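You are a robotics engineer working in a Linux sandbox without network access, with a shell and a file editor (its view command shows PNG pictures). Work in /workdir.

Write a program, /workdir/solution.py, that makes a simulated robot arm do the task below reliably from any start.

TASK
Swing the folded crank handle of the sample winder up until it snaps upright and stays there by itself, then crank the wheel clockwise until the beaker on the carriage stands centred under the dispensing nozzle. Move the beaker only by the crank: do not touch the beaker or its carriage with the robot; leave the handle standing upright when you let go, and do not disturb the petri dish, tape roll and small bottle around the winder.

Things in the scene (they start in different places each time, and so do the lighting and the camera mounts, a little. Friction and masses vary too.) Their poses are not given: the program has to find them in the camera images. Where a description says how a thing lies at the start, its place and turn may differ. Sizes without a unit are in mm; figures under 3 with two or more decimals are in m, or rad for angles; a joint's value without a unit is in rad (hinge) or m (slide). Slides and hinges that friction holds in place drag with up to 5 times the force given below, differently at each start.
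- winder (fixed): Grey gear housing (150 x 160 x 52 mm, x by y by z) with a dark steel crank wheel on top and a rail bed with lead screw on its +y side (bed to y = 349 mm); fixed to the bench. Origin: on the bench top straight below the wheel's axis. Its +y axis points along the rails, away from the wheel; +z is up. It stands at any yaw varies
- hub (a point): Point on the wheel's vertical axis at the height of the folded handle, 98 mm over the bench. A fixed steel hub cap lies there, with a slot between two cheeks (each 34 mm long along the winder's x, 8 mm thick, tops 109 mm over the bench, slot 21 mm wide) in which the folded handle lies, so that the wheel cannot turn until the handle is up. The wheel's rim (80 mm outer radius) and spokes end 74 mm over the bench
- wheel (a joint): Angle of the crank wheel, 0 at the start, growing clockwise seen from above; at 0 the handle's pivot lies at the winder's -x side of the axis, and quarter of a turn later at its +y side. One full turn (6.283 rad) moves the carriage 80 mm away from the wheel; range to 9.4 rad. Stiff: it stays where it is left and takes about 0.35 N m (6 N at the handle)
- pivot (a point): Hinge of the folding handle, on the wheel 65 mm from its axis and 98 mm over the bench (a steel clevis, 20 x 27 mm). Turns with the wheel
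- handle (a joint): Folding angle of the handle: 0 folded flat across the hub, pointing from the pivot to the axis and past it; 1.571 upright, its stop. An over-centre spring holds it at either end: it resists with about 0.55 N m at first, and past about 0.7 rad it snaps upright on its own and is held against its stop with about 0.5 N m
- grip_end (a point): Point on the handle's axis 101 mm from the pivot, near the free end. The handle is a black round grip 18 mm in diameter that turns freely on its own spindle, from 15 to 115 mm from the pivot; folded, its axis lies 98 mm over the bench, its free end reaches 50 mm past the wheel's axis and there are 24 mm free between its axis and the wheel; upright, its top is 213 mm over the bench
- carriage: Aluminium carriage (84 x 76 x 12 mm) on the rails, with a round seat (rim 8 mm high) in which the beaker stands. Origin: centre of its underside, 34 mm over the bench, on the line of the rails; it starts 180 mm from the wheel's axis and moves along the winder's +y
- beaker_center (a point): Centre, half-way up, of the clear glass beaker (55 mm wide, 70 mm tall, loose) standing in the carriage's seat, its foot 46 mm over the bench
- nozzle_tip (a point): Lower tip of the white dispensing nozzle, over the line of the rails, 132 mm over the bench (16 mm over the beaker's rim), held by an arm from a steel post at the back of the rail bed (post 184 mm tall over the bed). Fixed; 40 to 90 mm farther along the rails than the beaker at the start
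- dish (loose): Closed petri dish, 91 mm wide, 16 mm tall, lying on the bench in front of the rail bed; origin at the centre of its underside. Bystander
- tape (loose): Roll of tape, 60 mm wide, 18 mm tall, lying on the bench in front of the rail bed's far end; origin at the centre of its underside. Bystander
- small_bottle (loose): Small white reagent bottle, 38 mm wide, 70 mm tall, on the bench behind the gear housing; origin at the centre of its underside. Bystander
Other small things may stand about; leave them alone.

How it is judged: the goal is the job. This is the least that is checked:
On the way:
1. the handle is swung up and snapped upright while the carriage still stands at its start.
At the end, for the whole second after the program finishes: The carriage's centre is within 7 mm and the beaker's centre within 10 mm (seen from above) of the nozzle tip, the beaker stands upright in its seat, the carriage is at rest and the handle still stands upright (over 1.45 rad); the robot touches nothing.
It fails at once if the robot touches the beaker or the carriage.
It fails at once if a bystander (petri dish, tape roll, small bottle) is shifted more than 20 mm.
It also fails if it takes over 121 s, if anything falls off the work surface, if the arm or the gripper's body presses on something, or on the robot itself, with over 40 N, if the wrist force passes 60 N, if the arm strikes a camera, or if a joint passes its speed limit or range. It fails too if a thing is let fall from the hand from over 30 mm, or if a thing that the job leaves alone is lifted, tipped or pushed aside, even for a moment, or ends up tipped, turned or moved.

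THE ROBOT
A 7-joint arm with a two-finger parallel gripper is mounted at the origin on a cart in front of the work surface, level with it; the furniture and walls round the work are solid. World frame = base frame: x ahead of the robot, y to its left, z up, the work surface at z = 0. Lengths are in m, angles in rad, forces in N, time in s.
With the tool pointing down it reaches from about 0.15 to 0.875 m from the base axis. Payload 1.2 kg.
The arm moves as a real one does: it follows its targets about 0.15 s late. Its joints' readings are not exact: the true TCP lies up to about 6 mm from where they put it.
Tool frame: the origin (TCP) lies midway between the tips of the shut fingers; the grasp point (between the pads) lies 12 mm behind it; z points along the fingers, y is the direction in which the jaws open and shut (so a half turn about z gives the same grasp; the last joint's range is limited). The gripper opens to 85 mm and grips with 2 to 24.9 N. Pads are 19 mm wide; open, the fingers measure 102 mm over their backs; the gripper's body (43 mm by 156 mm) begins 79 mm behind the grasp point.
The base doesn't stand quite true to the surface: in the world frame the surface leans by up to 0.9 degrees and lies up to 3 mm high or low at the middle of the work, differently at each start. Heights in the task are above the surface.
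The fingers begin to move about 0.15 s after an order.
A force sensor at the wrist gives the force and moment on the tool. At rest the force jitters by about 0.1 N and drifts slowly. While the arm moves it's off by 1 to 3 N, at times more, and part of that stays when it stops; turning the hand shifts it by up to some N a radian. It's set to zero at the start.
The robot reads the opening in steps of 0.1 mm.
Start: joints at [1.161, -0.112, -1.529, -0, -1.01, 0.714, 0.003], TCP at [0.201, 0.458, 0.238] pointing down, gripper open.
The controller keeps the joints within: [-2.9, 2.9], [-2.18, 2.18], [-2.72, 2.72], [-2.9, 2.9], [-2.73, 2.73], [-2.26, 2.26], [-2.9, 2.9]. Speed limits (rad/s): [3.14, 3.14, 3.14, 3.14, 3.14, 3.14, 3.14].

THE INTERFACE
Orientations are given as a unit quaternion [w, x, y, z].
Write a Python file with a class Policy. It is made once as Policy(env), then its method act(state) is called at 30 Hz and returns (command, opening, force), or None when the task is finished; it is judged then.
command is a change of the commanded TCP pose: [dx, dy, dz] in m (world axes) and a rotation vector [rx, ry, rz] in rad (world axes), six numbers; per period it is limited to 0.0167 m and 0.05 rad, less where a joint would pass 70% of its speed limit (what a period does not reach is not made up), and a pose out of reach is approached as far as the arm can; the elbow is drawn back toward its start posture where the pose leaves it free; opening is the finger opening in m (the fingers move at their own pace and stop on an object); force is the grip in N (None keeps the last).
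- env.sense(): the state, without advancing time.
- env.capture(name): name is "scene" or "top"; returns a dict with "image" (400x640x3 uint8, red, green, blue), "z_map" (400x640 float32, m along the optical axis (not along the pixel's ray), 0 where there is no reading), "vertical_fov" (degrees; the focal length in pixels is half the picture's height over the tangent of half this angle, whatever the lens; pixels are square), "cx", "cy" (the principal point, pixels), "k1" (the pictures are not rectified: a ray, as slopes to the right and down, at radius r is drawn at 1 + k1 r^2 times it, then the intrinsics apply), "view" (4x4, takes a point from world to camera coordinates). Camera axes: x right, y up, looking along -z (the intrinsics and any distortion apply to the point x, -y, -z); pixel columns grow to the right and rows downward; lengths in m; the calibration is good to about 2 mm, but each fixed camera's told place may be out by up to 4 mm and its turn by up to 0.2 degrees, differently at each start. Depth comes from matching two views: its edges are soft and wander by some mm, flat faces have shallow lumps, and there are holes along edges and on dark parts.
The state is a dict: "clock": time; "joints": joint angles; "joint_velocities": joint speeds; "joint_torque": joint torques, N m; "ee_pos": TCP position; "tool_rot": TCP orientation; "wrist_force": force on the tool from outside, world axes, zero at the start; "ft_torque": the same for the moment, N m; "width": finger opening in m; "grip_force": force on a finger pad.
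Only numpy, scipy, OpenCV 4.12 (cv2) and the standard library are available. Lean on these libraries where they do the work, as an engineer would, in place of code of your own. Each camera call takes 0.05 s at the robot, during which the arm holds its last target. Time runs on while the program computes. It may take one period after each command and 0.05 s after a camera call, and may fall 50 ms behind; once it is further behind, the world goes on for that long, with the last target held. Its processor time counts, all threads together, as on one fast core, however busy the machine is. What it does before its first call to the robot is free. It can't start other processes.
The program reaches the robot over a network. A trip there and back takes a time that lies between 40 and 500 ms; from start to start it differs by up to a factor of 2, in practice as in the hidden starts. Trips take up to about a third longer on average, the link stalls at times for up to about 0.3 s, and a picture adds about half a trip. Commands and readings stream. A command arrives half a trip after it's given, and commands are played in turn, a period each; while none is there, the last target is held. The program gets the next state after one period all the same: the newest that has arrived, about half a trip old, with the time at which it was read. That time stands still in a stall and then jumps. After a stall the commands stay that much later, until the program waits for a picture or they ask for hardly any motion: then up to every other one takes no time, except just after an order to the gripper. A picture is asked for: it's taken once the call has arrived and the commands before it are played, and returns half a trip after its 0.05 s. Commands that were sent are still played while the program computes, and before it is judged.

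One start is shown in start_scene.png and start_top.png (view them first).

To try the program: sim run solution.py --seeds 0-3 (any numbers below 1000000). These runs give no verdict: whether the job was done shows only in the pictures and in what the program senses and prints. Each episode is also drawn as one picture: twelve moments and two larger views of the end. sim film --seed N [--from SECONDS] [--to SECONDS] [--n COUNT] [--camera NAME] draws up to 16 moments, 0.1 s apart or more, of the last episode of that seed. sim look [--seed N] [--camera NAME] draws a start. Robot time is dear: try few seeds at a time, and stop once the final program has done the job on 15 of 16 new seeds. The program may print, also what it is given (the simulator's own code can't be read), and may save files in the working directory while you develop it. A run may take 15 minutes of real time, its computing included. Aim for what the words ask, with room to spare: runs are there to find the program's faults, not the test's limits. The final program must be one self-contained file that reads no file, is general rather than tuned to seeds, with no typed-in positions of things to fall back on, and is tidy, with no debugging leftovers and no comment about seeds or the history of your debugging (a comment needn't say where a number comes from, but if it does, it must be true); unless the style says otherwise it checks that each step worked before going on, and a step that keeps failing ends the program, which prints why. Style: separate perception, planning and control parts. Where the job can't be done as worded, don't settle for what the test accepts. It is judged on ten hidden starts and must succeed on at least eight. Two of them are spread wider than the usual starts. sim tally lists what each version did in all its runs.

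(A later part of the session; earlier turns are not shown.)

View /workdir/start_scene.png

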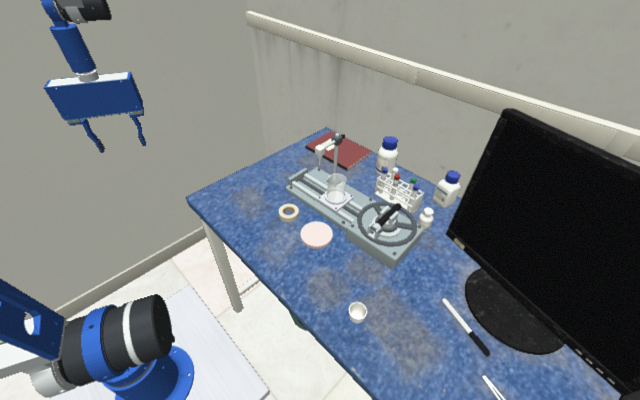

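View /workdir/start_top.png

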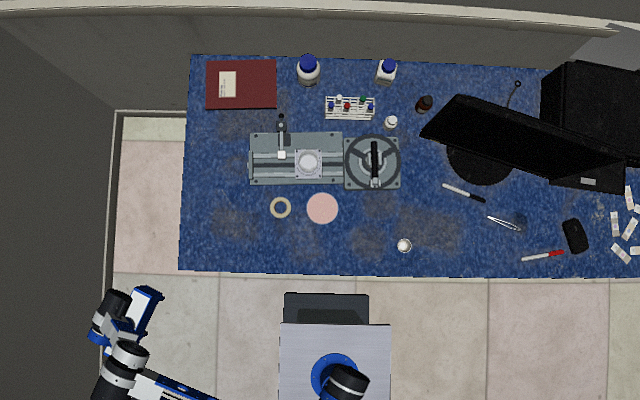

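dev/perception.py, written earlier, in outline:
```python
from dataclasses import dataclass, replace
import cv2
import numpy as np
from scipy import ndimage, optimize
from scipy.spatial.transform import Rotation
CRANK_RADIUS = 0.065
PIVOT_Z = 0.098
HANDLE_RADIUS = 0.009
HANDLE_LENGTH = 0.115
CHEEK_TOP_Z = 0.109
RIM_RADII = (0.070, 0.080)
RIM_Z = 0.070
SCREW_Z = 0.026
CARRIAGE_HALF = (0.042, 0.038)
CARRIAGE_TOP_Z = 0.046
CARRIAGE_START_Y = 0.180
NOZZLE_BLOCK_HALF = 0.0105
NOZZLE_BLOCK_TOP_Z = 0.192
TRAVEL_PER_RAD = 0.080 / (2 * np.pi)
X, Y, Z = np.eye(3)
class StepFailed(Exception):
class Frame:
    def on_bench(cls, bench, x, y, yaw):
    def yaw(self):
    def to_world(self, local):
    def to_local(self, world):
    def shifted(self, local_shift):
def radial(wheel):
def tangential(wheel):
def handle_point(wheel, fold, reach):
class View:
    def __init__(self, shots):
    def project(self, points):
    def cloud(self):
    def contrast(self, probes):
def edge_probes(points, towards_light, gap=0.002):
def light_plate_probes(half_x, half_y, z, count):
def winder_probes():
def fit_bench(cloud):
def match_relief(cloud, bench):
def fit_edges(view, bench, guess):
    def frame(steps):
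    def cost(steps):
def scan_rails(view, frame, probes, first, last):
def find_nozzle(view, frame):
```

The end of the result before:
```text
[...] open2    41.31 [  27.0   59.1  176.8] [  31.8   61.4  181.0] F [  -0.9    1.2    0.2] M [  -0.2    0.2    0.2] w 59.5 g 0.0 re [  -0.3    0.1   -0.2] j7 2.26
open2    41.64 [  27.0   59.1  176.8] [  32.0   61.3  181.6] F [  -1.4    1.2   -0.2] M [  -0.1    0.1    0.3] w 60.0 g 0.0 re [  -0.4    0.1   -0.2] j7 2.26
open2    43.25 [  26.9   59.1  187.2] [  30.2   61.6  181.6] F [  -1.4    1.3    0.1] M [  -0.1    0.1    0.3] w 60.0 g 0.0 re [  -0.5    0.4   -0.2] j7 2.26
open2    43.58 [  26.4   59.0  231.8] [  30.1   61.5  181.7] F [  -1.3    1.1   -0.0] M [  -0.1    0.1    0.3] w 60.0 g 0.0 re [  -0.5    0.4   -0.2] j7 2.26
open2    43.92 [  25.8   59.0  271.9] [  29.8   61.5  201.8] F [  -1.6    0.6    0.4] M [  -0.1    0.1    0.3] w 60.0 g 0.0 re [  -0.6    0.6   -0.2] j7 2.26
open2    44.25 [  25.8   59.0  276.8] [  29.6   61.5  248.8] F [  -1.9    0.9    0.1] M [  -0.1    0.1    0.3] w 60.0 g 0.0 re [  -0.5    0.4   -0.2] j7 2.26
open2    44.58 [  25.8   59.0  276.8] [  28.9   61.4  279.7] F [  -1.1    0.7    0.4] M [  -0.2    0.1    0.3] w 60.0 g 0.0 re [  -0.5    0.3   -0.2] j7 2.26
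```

```bash
cd /workdir/dev; cat > arm.py <<'E'
from perception import *
import pickle
log,R,o,shots=pickle.load(open('data/log_5340.pkl','rb'))
ims=[]
for k,(tag,t,s) in enumerate(shots[1:3]):
    P=np.r_[View([t]).cloud(),View([s]).cloud()]
    P=P[(P[:,2]>.15)&(P[:,0]>.3)&(P[:,0]<.85)&(abs(P[:,1]+.1)<.3)]
    tcp=[l for l in log if l[0]==tag][40][3]['ee_pos'];print(tcp)
    row=[]
    for a,b,c in((1,0,2),(1,2,0),(0,2,1)):
        im=np.full((600,600,3),255,np.uint8);lo={0:.3,1:-.4,2:.15}
        for g in np.arange(0,.6,.05): cv2.line(im,(int(g*1000),0),(int(g*1000),600),(220,220,220));cv2.line(im,(0,int(g*1000)),(600,int(g*1000)),(220,220,220))
        col=cv2.applyColorMap(np.clip((P[:,c]-lo[c])/.6*255,0,255).astype(np.uint8)[:,None],cv2.COLORMAP_TURBO)[:,0]
        u=((P[:,a]-lo[a])*1000).astype(int);v=599-((P[:,b]-lo[b])*1000).astype(int);m=(u>=0)&(u<599)&(v>=0)&(v<599)
        for du in(0,1):
            for dv in(0,1): im[v[m]+dv,u[m]+du]=col[m]
        cv2.circle(im,(int((tcp[a]-lo[a])*1000),599-int((tcp[b]-lo[b])*1000)),5,(0,0,0),-1);row.append(im)
    ims.append(np.hstack(row))
cv2.imwrite('pics/arm.png',np.vstack(ims))
cv2.imwrite('pics/z.png',np.hstack([cv2.resize(s['image'][20:300,280:480,::-1],None,fx=3,fy=3,interpolation=cv2.INTER_CUBIC) for _,t,s in shots[1:]]))
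E
python3 arm.py
```

View /workdir/pics/arm.png

View /workdir/pics/z.png

```text
[ 0.47617468 -0.09435254  0.19720349]
[ 0.56069086 -0.03650703  0.18091794]
```

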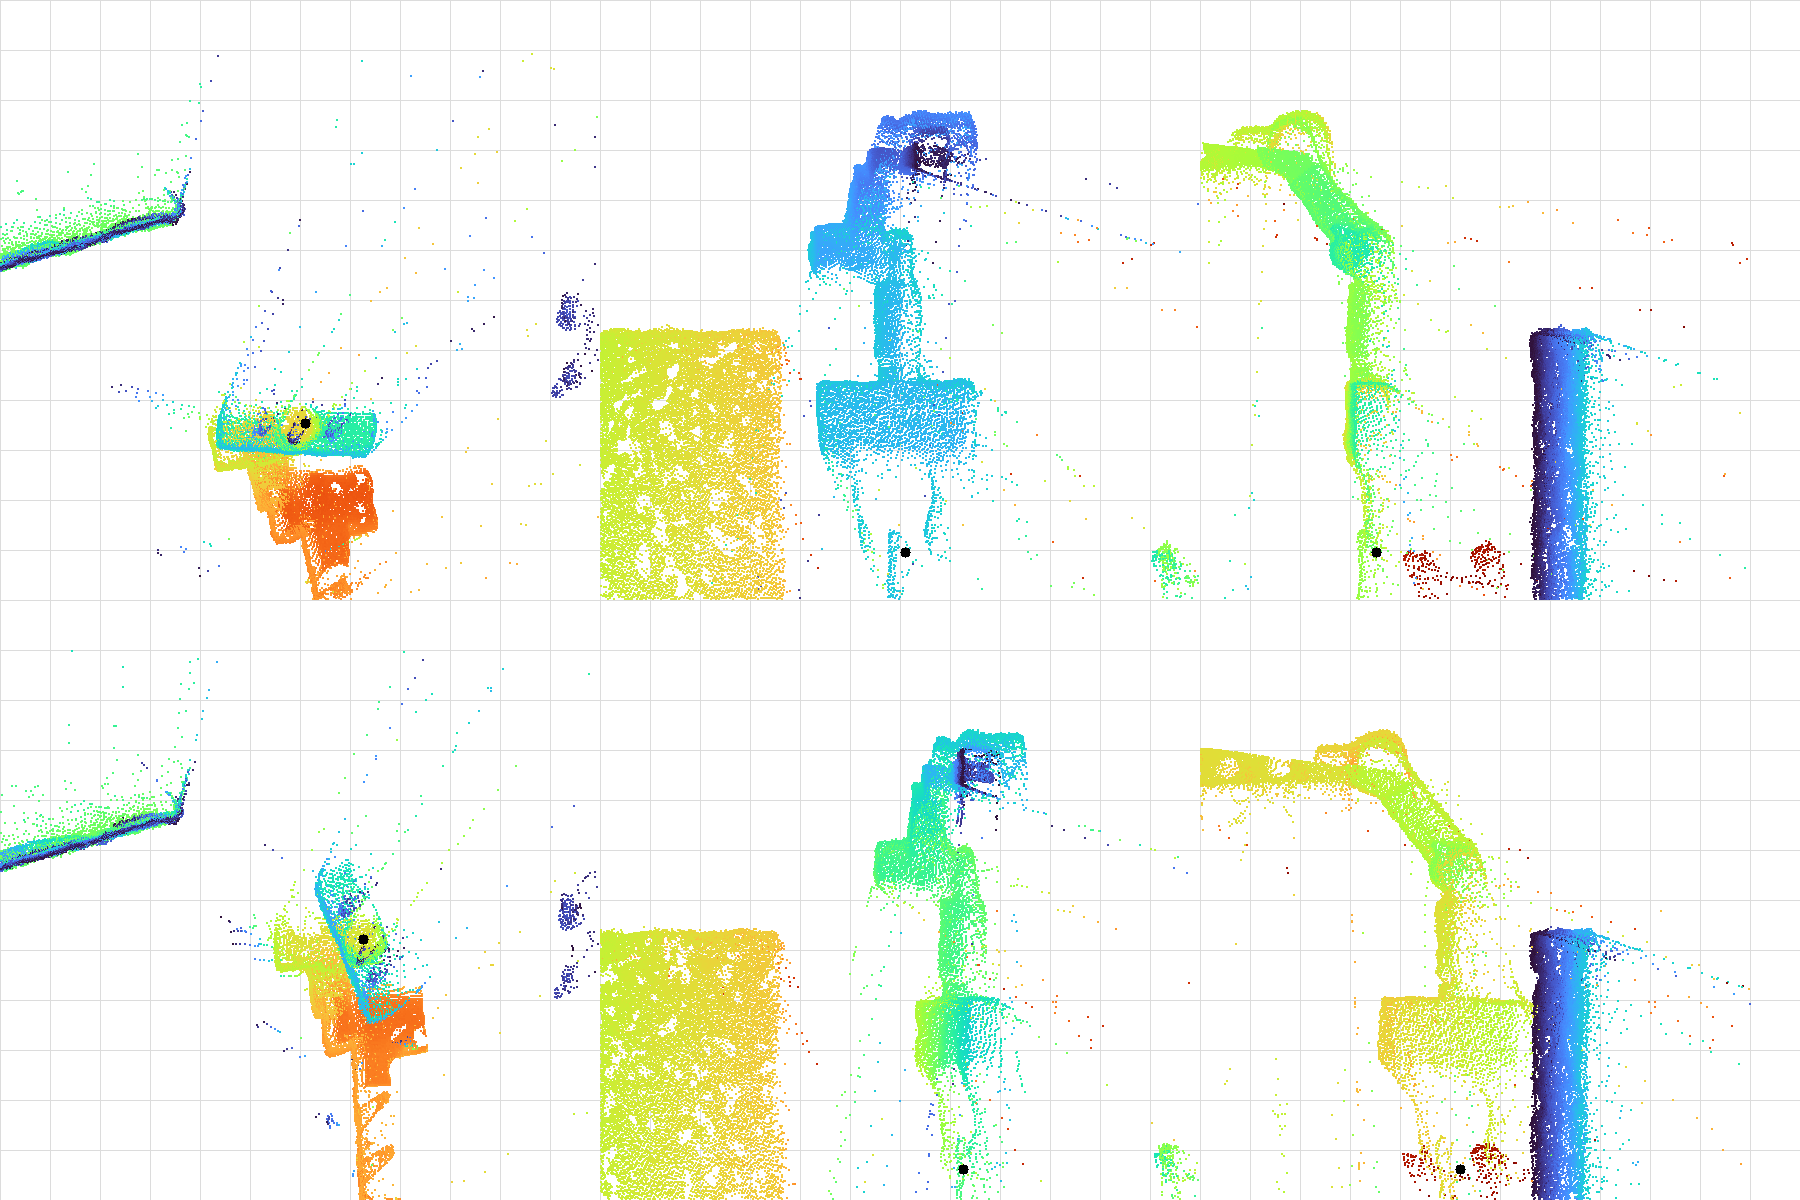

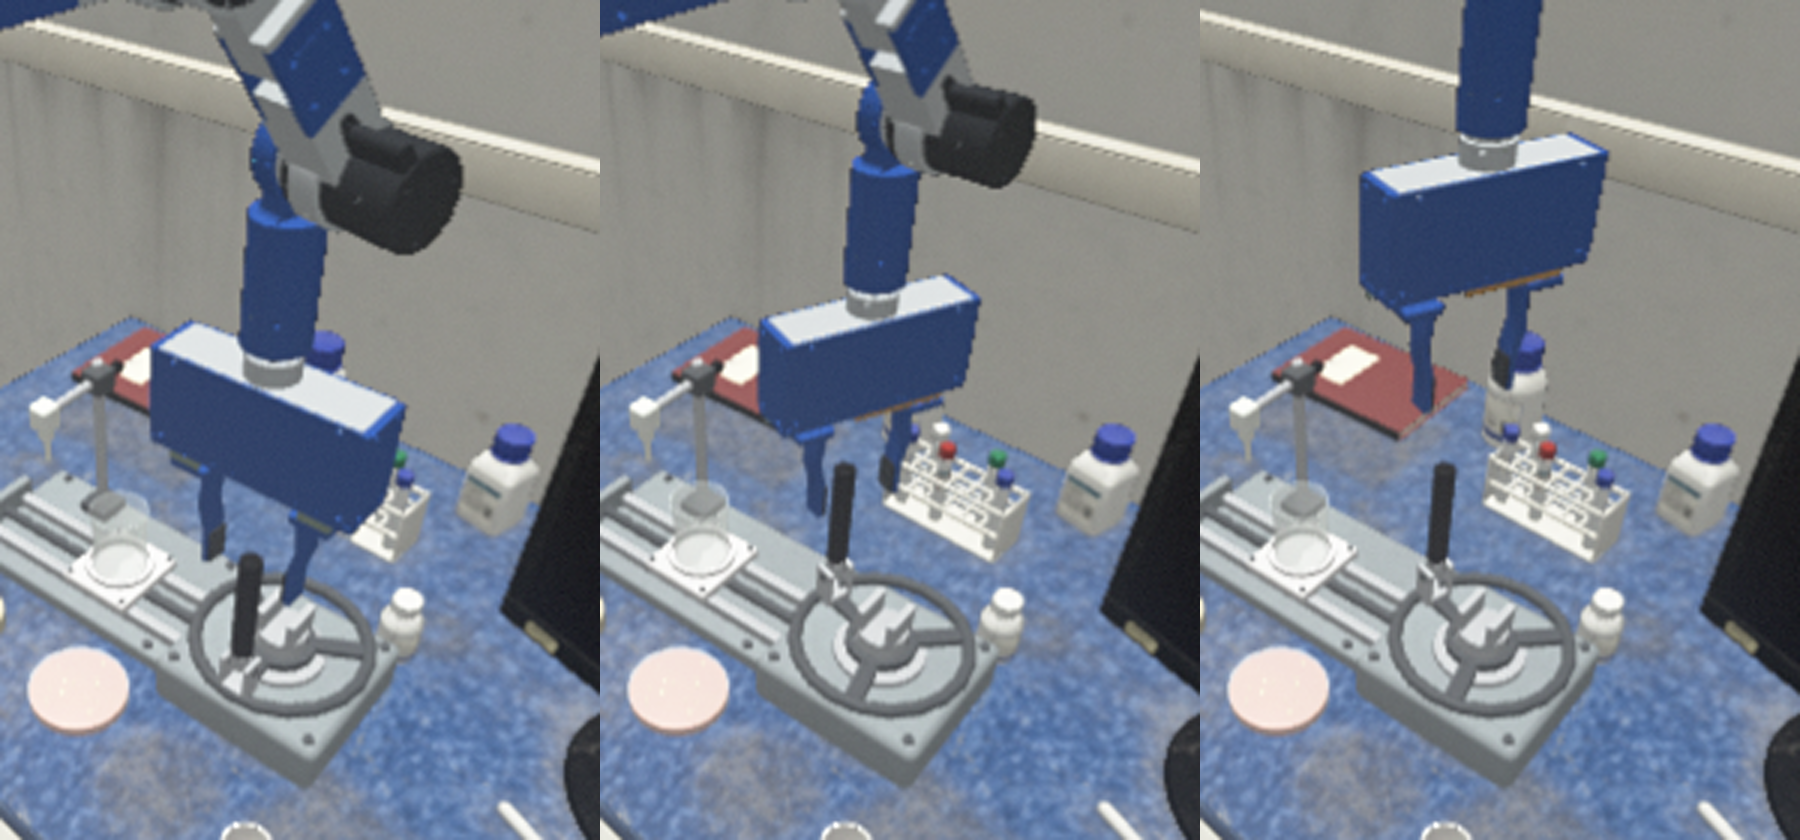

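```bash
cd /workdir; cat > dev/rest.py <<'E'

def handle_contrast(view, frame, wheel):
    """How well a dark upright bar shows where the handle should stand."""
    axis = frame.to_world([handle_point(wheel, np.pi / 2, reach) for reach in np.linspace(0.06, 0.108, 12)])
    across = np.cross(view.view[2, :3], frame.rot[:, 2])
    across /= np.linalg.norm(across)
    probes = np.concatenate([edge_probes(axis + side * HANDLE_RADIUS * across, side * across, 0.004)
                             for side in (-1, 1)])
    return view.contrast(probes + np.linspace(-0.008, 0.008, 17)[:, None, None, None] * across).max()


class Perception:
    """What the cameras say. Each camera keeps its own fit of the winder, so its mounting error cancels."""

    MIN_CONTRAST = 0.3

    def __init__(self, env):
        self.env = env
        self.frames = {}
        self.nozzle_y = None
        self.tall_points = None

    def _look(self, camera, shots):
        return View([self.env.capture(camera) for _ in range(shots)])

    def _require(self, contrast, thing):
        if contrast < self.MIN_CONTRAST:
            raise StepFailed(f"cannot make out the {thing} (contrast {contrast:.2f})")

    def survey(self):
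        """Find the winder, the nozzle and whatever stands taller than them; returns the winder's frame."""
        top, scene = self._look("top", 2), self._look("scene", 1)
        top_cloud, scene_cloud = top.cloud(), scene.cloud()
        bench = fit_bench(top_cloud)
        frame, contrast = fit_edges(top, bench, match_relief(top_cloud, bench))
        self._require(contrast, "winder")
        self.nozzle_y, contrast = find_nozzle(top, frame)
        self._require(contrast, "nozzle")
        guess = (*frame.origin[:2], frame.yaw)
        self.frames = {"top": frame, "scene": fit_edges(scene, fit_bench(scene_cloud), guess)[0]}
        points = frame.to_local(np.r_[top_cloud, scene_cloud])
        tall = (points[:, 2] > 0.24) & (points[:, 2] < 0.45) & (np.hypot(points[:, 0], points[:, 1]) < 0.3)
        self.tall_points = points[tall]
        return frame

    def distance_to_go(self):
        """How far the carriage stands short of the nozzle."""
        carriage_y, contrast = find_carriage(self._look("top", 2), self.frames["top"])
        self._require(contrast, "carriage")
        return self.nozzle_y - carriage_y

    def handle_upright(self, wheel):
        return handle_contrast(self._look("scene", 1), self.frames["scene"], wheel) > self.MIN_CONTRAST


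# ------------------------------------------------------------------ planning

PAD_HALF_WIDTH = 0.0095
GRASP_BEHIND_TCP = 0.012
SWING_REACH = 0.102       # where the folded handle is pinched, from the pivot
CRANK_REACH = 0.087       # where the upright handle is gripped, from the pivot
TRAVEL_Z = 0.29           # clears the nozzle's post and the upright handle
WRIST_RANGE = 2.55        # hand yaw used on either side of the arm's plane
JAW_SLANT = 0.3           # how far the jaws may point off the handle's path
ROOM_TO_CRANK = 0.116     # radius round the wheel's axis that the gripper's body sweeps
ROOM_TO_TURN = 0.11       # radius round the handle kept free for turning the hand


def hand_down(yaw):
    """Tool pointing down, its jaws closing along the y axis of a frame with this yaw."""
    return Rotation.from_euler("z", yaw) * Rotation.from_euler("y", np.pi)


def bearing(point):
    return np.arctan2(point[1], point[0])


def grasp_tcp(wheel, fold, reach):
    """Local TCP position that puts the pads on the handle."""
    return handle_point(wheel, fold, reach) - GRASP_BEHIND_TCP * Z


def crank_tcp(wheel):
    return grasp_tcp(wheel, np.pi / 2, CRANK_REACH)


def swing_yaw(frame):
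    """The hand yaw with the jaws across the folded handle that twists the wrist least."""
    return frame.yaw + np.pi * np.round((bearing(frame.origin) - frame.yaw) / np.pi)


def park_position(frame):
    """Over the housing and a little towards the base, leaving both cameras a free view."""
    above = frame.to_world([0.0, -0.02, TRAVEL_Z])
    return above - 0.06 * np.r_[above[:2], 0.0] / np.hypot(*above[:2])


def free_radius(tall_points, local):
    """Level distance from a local point to the nearest tall thing, stray depth readings ignored."""
    strays = 40
    distances = np.sort(np.hypot(*(tall_points - local)[:, :2].T))
    return distances[strays] if len(distances) > strays else np.inf


@dataclass(frozen=True)
class Stroke:
    """Cranking in one grip. The hand turns with the wheel, so that a pad pushes the handle squarely."""
    frame: Frame
    start: float
    end: float
    half_turns: int

    def square_yaw(self, wheel):
        return self.frame.yaw - wheel + np.pi * self.half_turns

    def hand_yaw(self, wheel):
        middle = bearing(self.frame.to_world(crank_tcp(wheel)))
        return np.clip(self.square_yaw(wheel), middle - WRIST_RANGE, middle + WRIST_RANGE)

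    def within_wrist_range(self, wheel):
        return abs(self.hand_yaw(wheel) - self.square_yaw(wheel)) <= JAW_SLANT


def plan_stroke(frame, wheel, goal, hand_yaw, tall_points):
    """The grip that gets furthest towards the goal, ending where the hand has room to turn back."""
    angles = np.linspace(wheel, goal, 100)
    options = []
    for half_turns in range(-3, 7):
        stroke = Stroke(frame, wheel, goal, half_turns)
        reached = angles[np.logical_and.accumulate([stroke.within_wrist_range(angle) for angle in angles])]
        ends = [angle for angle in reached[1:]
                if angle == goal or free_radius(tall_points, crank_tcp(angle)) > ROOM_TO_TURN]
        if ends:
            options.append(replace(stroke, end=ends[-1]))
    if not options:
        raise StepFailed("no room to turn the hand along the crank's path")
    return min(options, key=lambda s: (abs(goal - s.end), abs(s.hand_yaw(wheel) - hand_yaw)))


# ------------------------------------------------------------------- control

PERIOD = 1 / 30
LAG = 0.65                # typical time from a command to the reading that shows it
FREE_FORCE_LIMIT = 22.0
WORK_FORCE_LIMIT = 45.0
HANDLE_WIDTHS = (0.014, 0.026)


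def ease(u):
    return u * u * (3 - 2 * u)


class Arm:
    """Motion primitives. Each is a generator that yields one command per period."""

    def __init__(self, state):
        self.state = state
        self.target, self.target_rot = self.position, self.rotation
        self.yaw = (self.rotation * hand_down(0.0).inv()).as_euler("zyx")[0]
        self.opening, self.grip = state["width"], 20.0
        self.force_zero = np.zeros(3)

    @property
    def position(self):
        return np.array(self.state["ee_pos"])

    @property
    def rotation(self):
        return Rotation.from_quat(np.roll(self.state["tool_rot"], -1))

    @property
    def force(self):
        return self.state["wrist_force"] - self.force_zero

    @property
    def holds_handle(self):
        return HANDLE_WIDTHS[0] < self.state["width"] < HANDLE_WIDTHS[1] and self.state["grip_force"] > 5.0

    def step(self, position, yaw, limit=np.inf):
        if np.linalg.norm(self.force) > limit:
            raise StepFailed(f"the hand met {np.linalg.norm(self.force):.0f} N of resistance")
        rot = hand_down(yaw)
        command = np.r_[position - self.target, (rot * self.target_rot.inv()).as_rotvec()]
        self.target, self.target_rot, self.yaw = np.array(position), rot, yaw
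        yield command, self.opening, self.grip

    def hold(self):
        yield from self.step(self.target, self.yaw)

    def wait_for(self, condition, timeout):
        for _ in range(round(timeout / PERIOD)):
            if condition():
                return True
            yield from self.hold()
        return False

    def settle(self):
        """Wait until the commands under way are played and the readings show the arm at rest."""
        for _ in range(round(LAG / PERIOD)):
            yield from self.hold()
        for _ in range(10):
            then, there = self.state["clock"], self.position
            yield from self.wait_for(lambda: self.state["clock"] > then + 0.25, 1.0)
            if np.linalg.norm(self.position - there) < 0.0004:
                return

    def zero_force(self):
        self.force_zero = np.array(self.state["wrist_force"])

    def adopt_pose(self):
        """At rest and free the arm is on target, which reveals the pose that is really commanded."""
        self.target, self.target_rot = self.position, self.rotation

    def follow(self, path, duration, limit):
        """Run through path(u) -> (position, yaw) for u from 0 to 1."""
        count = max(round(duration / PERIOD), 1)
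        for i in range(1, count + 1):
            yield from self.step(*path(ease(i / count)), limit)

    def move(self, position, yaw=None, speed=0.08, limit=FREE_FORCE_LIMIT):
        start, start_yaw = self.target, self.yaw
        turn = 0.0 if yaw is None else yaw - start_yaw
        duration = max(np.linalg.norm(position - start) / speed, abs(turn) / 0.85, 0.4)
        yield from self.follow(lambda u: (start + u * (position - start), start_yaw + u * turn), duration, limit)

    def touch(self, direction, distance):
        """Creep along a direction until the fingers press on something; returns the TCP there."""
        self.zero_force()
        stride = 0.009 * PERIOD
        for _ in range(round((distance + 0.015) / stride)):
            yield from self.step(self.target + stride * direction, self.yaw, FREE_FORCE_LIMIT)
            if -self.force @ direction > 4.0:
                yield from self.settle()
                if -self.force @ direction > 4.0:
                    return self.position
        raise StepFailed("felt nothing where the cameras show the winder")

    def close_on_handle(self, force):
        self.zero_force()
        self.opening, self.grip = 0.0, force
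        if not (yield from self.wait_for(lambda: self.holds_handle and self.state["grip_force"] > 0.8 * force, 3.0)):
            raise StepFailed("the fingers closed without finding the handle")

    def release(self, opening):
        """Take the load off the springy arm, then open the fingers."""
        yield from self.move(self.position, limit=np.inf)
        yield from self.settle()
        self.opening = opening
        yield from self.wait_for(lambda: self.state["width"] > opening - 0.004, 3.0)


class Crank:
    """Turns the wheel by the gripped handle, reading the wheel's angle from the hand's position.

    The arm is springy, so its target has to run ahead of the handle, the further the stiffer the
    wheel. That lead is laid along the tangent, and any radial force left over is yielded to.
    """

    SPEED = 0.5
    CREEP = 0.07
    MAX_LEAD = 1.2
    RADIAL_DEADBAND = 4.0
    RADIAL_GIVE = 0.0005      # m/s per N

    def __init__(self, arm):
        self.arm = arm
        self.wheel = 0.0

    def _read_wheel(self, frame):
        hand = frame.to_local(self.arm.position)
        self.wheel += np.arctan2(hand @ tangential(self.wheel), hand @ radial(self.wheel))

    def turn(self, stroke):
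        arm, frame = self.arm, stroke.frame
        sense = np.sign(stroke.end - stroke.start)
        self._read_wheel(frame)
        driven = expected = self.wheel
        speed = give = 0.0
        for _ in range(round((2 * abs(stroke.end - stroke.start) / self.SPEED + 12.0) / PERIOD)):
            if not arm.holds_handle:
                raise StepFailed("the handle slipped out of the fingers")
            self._read_wheel(frame)
            remaining = sense * (stroke.end - self.wheel)
            if remaining < self.CREEP * LAG:
                yield from arm.settle()
                self._read_wheel(frame)
                return
            speed = min(speed + 0.5 * PERIOD, np.clip(0.65 * remaining, self.CREEP, self.SPEED))
            if sense * (driven - self.wheel) < self.MAX_LEAD:
                driven += sense * speed * PERIOD
            # Where the handle will be once this command acts, smoothed over the link's jitter.
            expected += sense * speed * PERIOD + 0.08 * (self.wheel + sense * speed * LAG - expected)
            push = arm.force @ frame.rot @ radial(self.wheel)
            push -= np.clip(push, -self.RADIAL_DEADBAND, self.RADIAL_DEADBAND)
            give = np.clip(give + self.RADIAL_GIVE * push * PERIOD, -0.015, 0.015)
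            lead = CRANK_RADIUS * (driven - expected) * tangential(expected) + give * radial(expected)
            yield from arm.step(frame.to_world(crank_tcp(expected) + lead), stroke.hand_yaw(expected),
                                WORK_FORCE_LIMIT)
        raise StepFailed("the wheel does not turn")


# ---------------------------------------------------------------------- task

class Task:
    """The steps of the job in order, each checked before the next."""

    TRIES = 3
    OPEN = 0.055
    CENTRED = 0.003
    LAST_RETRY_TIME = 98.0

    def __init__(self, env, arm):
        self.eyes = Perception(env)
        self.arm = arm
        self.crank = Crank(arm)
        self.frame = None

    def run(self):
        try:
            yield from self.attempt("finding the winder", self.survey)
            yield from self.attempt("feeling for the hub", self.feel_for_hub)
            yield from self.attempt("raising the handle", self.raise_handle)
            yield from self.attempt("cranking", self.wind_to_nozzle)
        except StepFailed as failure:
            print(f"Stopped: {failure}")

    def attempt(self, name, step):
        for tries in range(1, self.TRIES + 1):
            try:
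                return (yield from step())
            except StepFailed as failure:
                print(f"Try {tries} at {name} failed: {failure}")
            if self.frame is not None:
                yield from self.arm.release(self.OPEN)
                yield from self.rise()
            if self.arm.state["clock"] > self.LAST_RETRY_TIME:
                raise StepFailed(f"no time left to retry {name}")
        raise StepFailed(f"{name} failed {self.TRIES} times")

    def go(self, local, yaw=None, speed=0.08, limit=FREE_FORCE_LIMIT):
        yield from self.arm.move(self.frame.to_world(local), yaw, speed, limit)

    def rise(self):
        x, y, _ = self.frame.to_local(self.arm.target)
        yield from self.go([x, y, TRAVEL_Z], speed=0.12, limit=WORK_FORCE_LIMIT)

    def survey(self):
        yield from self.arm.hold()
        frame = self.eyes.survey()
        if free_radius(self.eyes.tall_points, np.zeros(3)) < ROOM_TO_CRANK:
            raise StepFailed("something tall stands too near the wheel")
        self.frame = frame

    def feel_for_hub(self):
        """Take the camera's and the arm's errors out of the frame: in z on the cheeks, in x on the handle's end."""
        arm = self.arm
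        arm.opening = 0.018
        yield from self.rise()
        yield from self.go(TRAVEL_Z * Z, swing_yaw(self.frame), speed=0.2)
        yield from self.go((CHEEK_TOP_Z + 0.018) * Z, speed=0.11)
        yield from arm.settle()
        arm.adopt_pose()
        contact = yield from arm.touch(-self.frame.rot[:, 2], 0.03)
        self.correct_frame(Z, contact, CHEEK_TOP_Z)

        end_x = HANDLE_LENGTH - CRANK_RADIUS + PAD_HALF_WIDTH
        over = CHEEK_TOP_Z + 0.014
        yield from self.go([0.0, 0.0, over], limit=WORK_FORCE_LIMIT)
        arm.opening = 0.006
        yield from self.go([end_x + 0.016, 0.0, over], limit=WORK_FORCE_LIMIT)
        yield from self.go([end_x + 0.016, 0.0, PIVOT_Z - 0.010], speed=0.05)
        yield from arm.settle()
        contact = yield from arm.touch(-self.frame.rot[:, 0], 0.03)
        self.correct_frame(X, contact, end_x)
        yield from self.go([end_x + 0.005, 0.0, PIVOT_Z - 0.010], limit=WORK_FORCE_LIMIT)
        yield from arm.release(self.OPEN)

    def correct_frame(self, axis, contact, expected):
        error = self.frame.to_local(contact) @ axis - expected
        if abs(error) > 0.015:
            raise StepFailed(f"touch and cameras disagree by {1000 * error:.0f} mm")
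        self.frame = self.frame.shifted(error * axis)

    def raise_handle(self):
        """Pinch the handle's end and carry it round its pivot; it swivels between the pads."""
        arm = self.arm
        pinch = grasp_tcp(0.0, 0.0, SWING_REACH)
        if self.frame.to_local(arm.target)[2] > CHEEK_TOP_Z:
            if self.eyes.handle_upright(0.0):
                return
            yield from self.go([pinch[0], pinch[1], TRAVEL_Z])
        yield from self.go(pinch, speed=0.05)
        yield from arm.settle()
        yield from arm.close_on_handle(20.0)
        yield from arm.settle()
        # The slot holds the handle, so the closing fingers have drawn the hand onto the winder's x axis.
        self.correct_frame(Y, arm.position, 0.0)

        def arc(u):
            return self.frame.to_world(grasp_tcp(0.0, u * np.pi / 2, SWING_REACH)), arm.yaw

        yield from arm.follow(arc, 4.5, WORK_FORCE_LIMIT)
        yield from arm.settle()
        x, _, z = self.frame.to_local(arm.position) + GRASP_BEHIND_TCP * Z
        if not arm.holds_handle or np.arctan2(z - PIVOT_Z, x + CRANK_RADIUS) < 1.35:
            raise StepFailed("the handle did not come up with the hand")
        yield from arm.release(self.OPEN)
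        if not self.eyes.handle_upright(0.0):
            raise StepFailed("the handle does not stay upright")

    def wind_to_nozzle(self):
        """Crank, let go and look; crank again if the carriage is not yet centred."""
        goal = (self.eyes.nozzle_y - CARRIAGE_START_Y) / TRAVEL_PER_RAD
        for _ in range(self.TRIES):
            while abs(goal - self.crank.wheel) > 0.12:
                yield from self.crank_once(goal)
            yield from self.rise()
            yield from self.arm.move(park_position(self.frame), speed=0.12)
            yield from self.arm.settle()
            if not self.eyes.handle_upright(self.crank.wheel):
                raise StepFailed("the handle is not seen upright")
            short = self.eyes.distance_to_go()
            print(f"Handle upright, carriage {1000 * short:+.1f} mm short of the nozzle")
            if abs(short) < self.CENTRED:
                return
            if self.arm.state["clock"] > self.LAST_RETRY_TIME:
                break
            goal = self.crank.wheel + short / TRAVEL_PER_RAD
        raise StepFailed("the carriage is not centred under the nozzle")

    def crank_once(self, goal):
        arm, wheel = self.arm, self.crank.wheel
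        stroke = plan_stroke(self.frame, wheel, goal, arm.yaw, self.eyes.tall_points)
        grip, yaw = crank_tcp(wheel), stroke.hand_yaw(wheel)
        if self.frame.to_local(arm.target)[2] > PIVOT_Z + HANDLE_LENGTH:
            yield from self.go([grip[0], grip[1], TRAVEL_Z], yaw)
        yield from self.go(grip, yaw)
        yield from arm.settle()
        yield from arm.close_on_handle(24.9)
        yield from self.crank.turn(stroke)
        yield from arm.release(self.OPEN)


class Policy:
    def __init__(self, env):
        self.env = env
        self.arm = None
        self.commands = None

    def act(self, state):
        if self.arm is None:
            self.arm = Arm(state)
            self.commands = Task(self.env, self.arm).run()
        self.arm.state = state
        return next(self.commands, None)
E
cat dev/perception.py dev/rest.py > solution.py
cat > dev/wrap.py <<'E'

import pickle,sys
_hc=handle_contrast
def handle_contrast(*a):
    c=_hc(*a);print('  handle contrast %.2f'%c);return c
_cf=Task.correct_frame
def cf(s,axis,contact,exp):
    print('  corr',axis,'%.1f'%((s.frame.to_local(contact)@axis-exp)*1e3));_cf(s,axis,contact,exp)
Task.correct_frame=cf
_rq=Perception._require
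def rq(s,c,t): print('  %s contrast %.2f'%(t,c));_rq(s,c,t)
Perception._require=rq
_ps=plan_stroke
def plan_stroke(*a):
    s=_ps(*a);print('  stroke %.2f -> %.2f (goal %.2f) k=%d'%(s.start,s.end,a[2],s.half_turns));return s
class Env:
    def __init__(s,e): s.e=e;s.shots=[]
    def capture(s,n): c=s.e.capture(n);s.shots.append((n,c));return c
class Policy:
    def __init__(s,env): s.env=Env(env);s.arm=None;s.log=[]
    def act(s,st):
        if s.arm is None: s.arm=Arm(st);s.task=Task(s.env,s.arm);s.g=s.task.run()
        s.arm.state=st;c=next(s.g,None)
        g=s.g;names=[]
        while g is not None and hasattr(g,'gi_code'): names.append(g.gi_code.co_name);g=g.gi_yieldfrom
        s.log.append(('/'.join(n for n in names[2:] if n not in('step','hold','wait_for','follow','move','wind_to_nozzle','crank_once')),s.arm.target.copy(),s.arm.target_rot.as_matrix(),st))
        if c is None:
            F=s.task.frame;e=s.task.eyes;n='data/run_%d.pkl'%(e.frames['top'].origin[0]*1e5)
            pickle.dump((s.log,F.rot,F.origin,s.env.shots),open(n,'wb'))
            sc=View([[c for k,c in s.env.shots if k=='scene'][-1]]);fs=e.frames['scene']
            T=[l for l in s.log if l[0]=='turn']
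            if T:
                P=F.to_local([l[3]['ee_pos'] for l in T]);f=np.array([l[3]['wrist_force'] for l in T])@F.rot;r=np.hypot(P[:,0],P[:,1]);u=P[:,:2]/r[:,None]
                fr=(f[:,:2]*u).sum(1);ft=f[:,0]*u[:,1]-f[:,1]*u[:,0]
                cfit=np.linalg.lstsq(np.c_[u,np.ones(len(u))],r,rcond=None)[0]*1e3
                print('  ft med %.1f max %.1f  fr %.1f..%.1f fz %.1f..%.1f r %.1f..%.1f z %.1f..%.1f circle'%(np.median(ft),abs(ft).max(),fr.min(),fr.max(),f[:,2].min(),f[:,2].max(),r.min()*1e3,r.max()*1e3,P[:,2].min()*1e3,P[:,2].max()*1e3),cfit.round(1),'wmax %.1f'%(1e3*max(l[3]['width'] for l in T)))
            print(' ',n,F.origin.round(3),'yaw %.2f room %.3f noz %.1f wheel-based %.1f scene: noz %.1f car %.1f j7max %.2f'%(F.yaw,free_radius(e.tall_points,np.zeros(3)),e.nozzle_y*1e3,180+s.task.crank.wheel*TRAVEL_PER_RAD*1e3,find_nozzle(sc,fs)[0]*1e3,find_carriage(sc,fs)[0]*1e3,max(abs(l[3]['joints'][6]) for l in s.log)))
        return c
E
cat solution.py dev/wrap.py > dev/logged.py
python3 - <<'E'
import sys,pickle,glob,time;sys.path.insert(0,'.')
from solution import *
d=pickle.load(open(sorted(glob.glob('data/cap*'))[0],'rb'))
print(Arm(d['state']).yaw, (hand_down(Arm(d['state']).yaw)*Arm(d['state']).rotation.inv()).magnitude())
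class E:
    def capture(s,n): return d[n][0]
for f in sorted(glob.glob('data/cap*')):
    d=pickle.load(open(f,'rb'));p=Perception(E());F=p.survey();t=time.time()
    s=plan_stroke(F,0,7,F.yaw,p.tall_points);t=time.time()-t
    print(p.nozzle_y,free_radius(p.tall_points,np.zeros(3)),s.end,s.half_turns,t,handle_contrast(View(d['scene']),p.frames['scene'],0))
E
```

```text
1.1551251287516502 0.011547239951803323
0.225 0.21237627268303613 2.616161616161616 0 0.03141522407531738 0.36980347979094613
0.25325000000000003 0.22340753947877265 2.8282828282828283 0 0.027968168258666992 0.08238706848291055
0.26750000000000007 0.19407056412215545 3.04040404040404 0 0.027720928192138672 0.3150044953014312
0.22075 0.2561888410888452 2.616161616161616 0 0.029291868209838867 0.17969820157305375
0.2695000000000001 inf 2.9696969696969697 0 0.021538734436035156 0.25745578962483884
0.24375000000000002 inf 2.7575757575757573 0 0.018518447875976562 0.13226891558520784
0.24700000000000003 0.2916591628568586 2.5454545454545454 0 0.019327878952026367 0.04102244954820224
0.2255 0.2383713036782772 2.686868686868687 0 0.019159317016601562 0.06819886236346223
```

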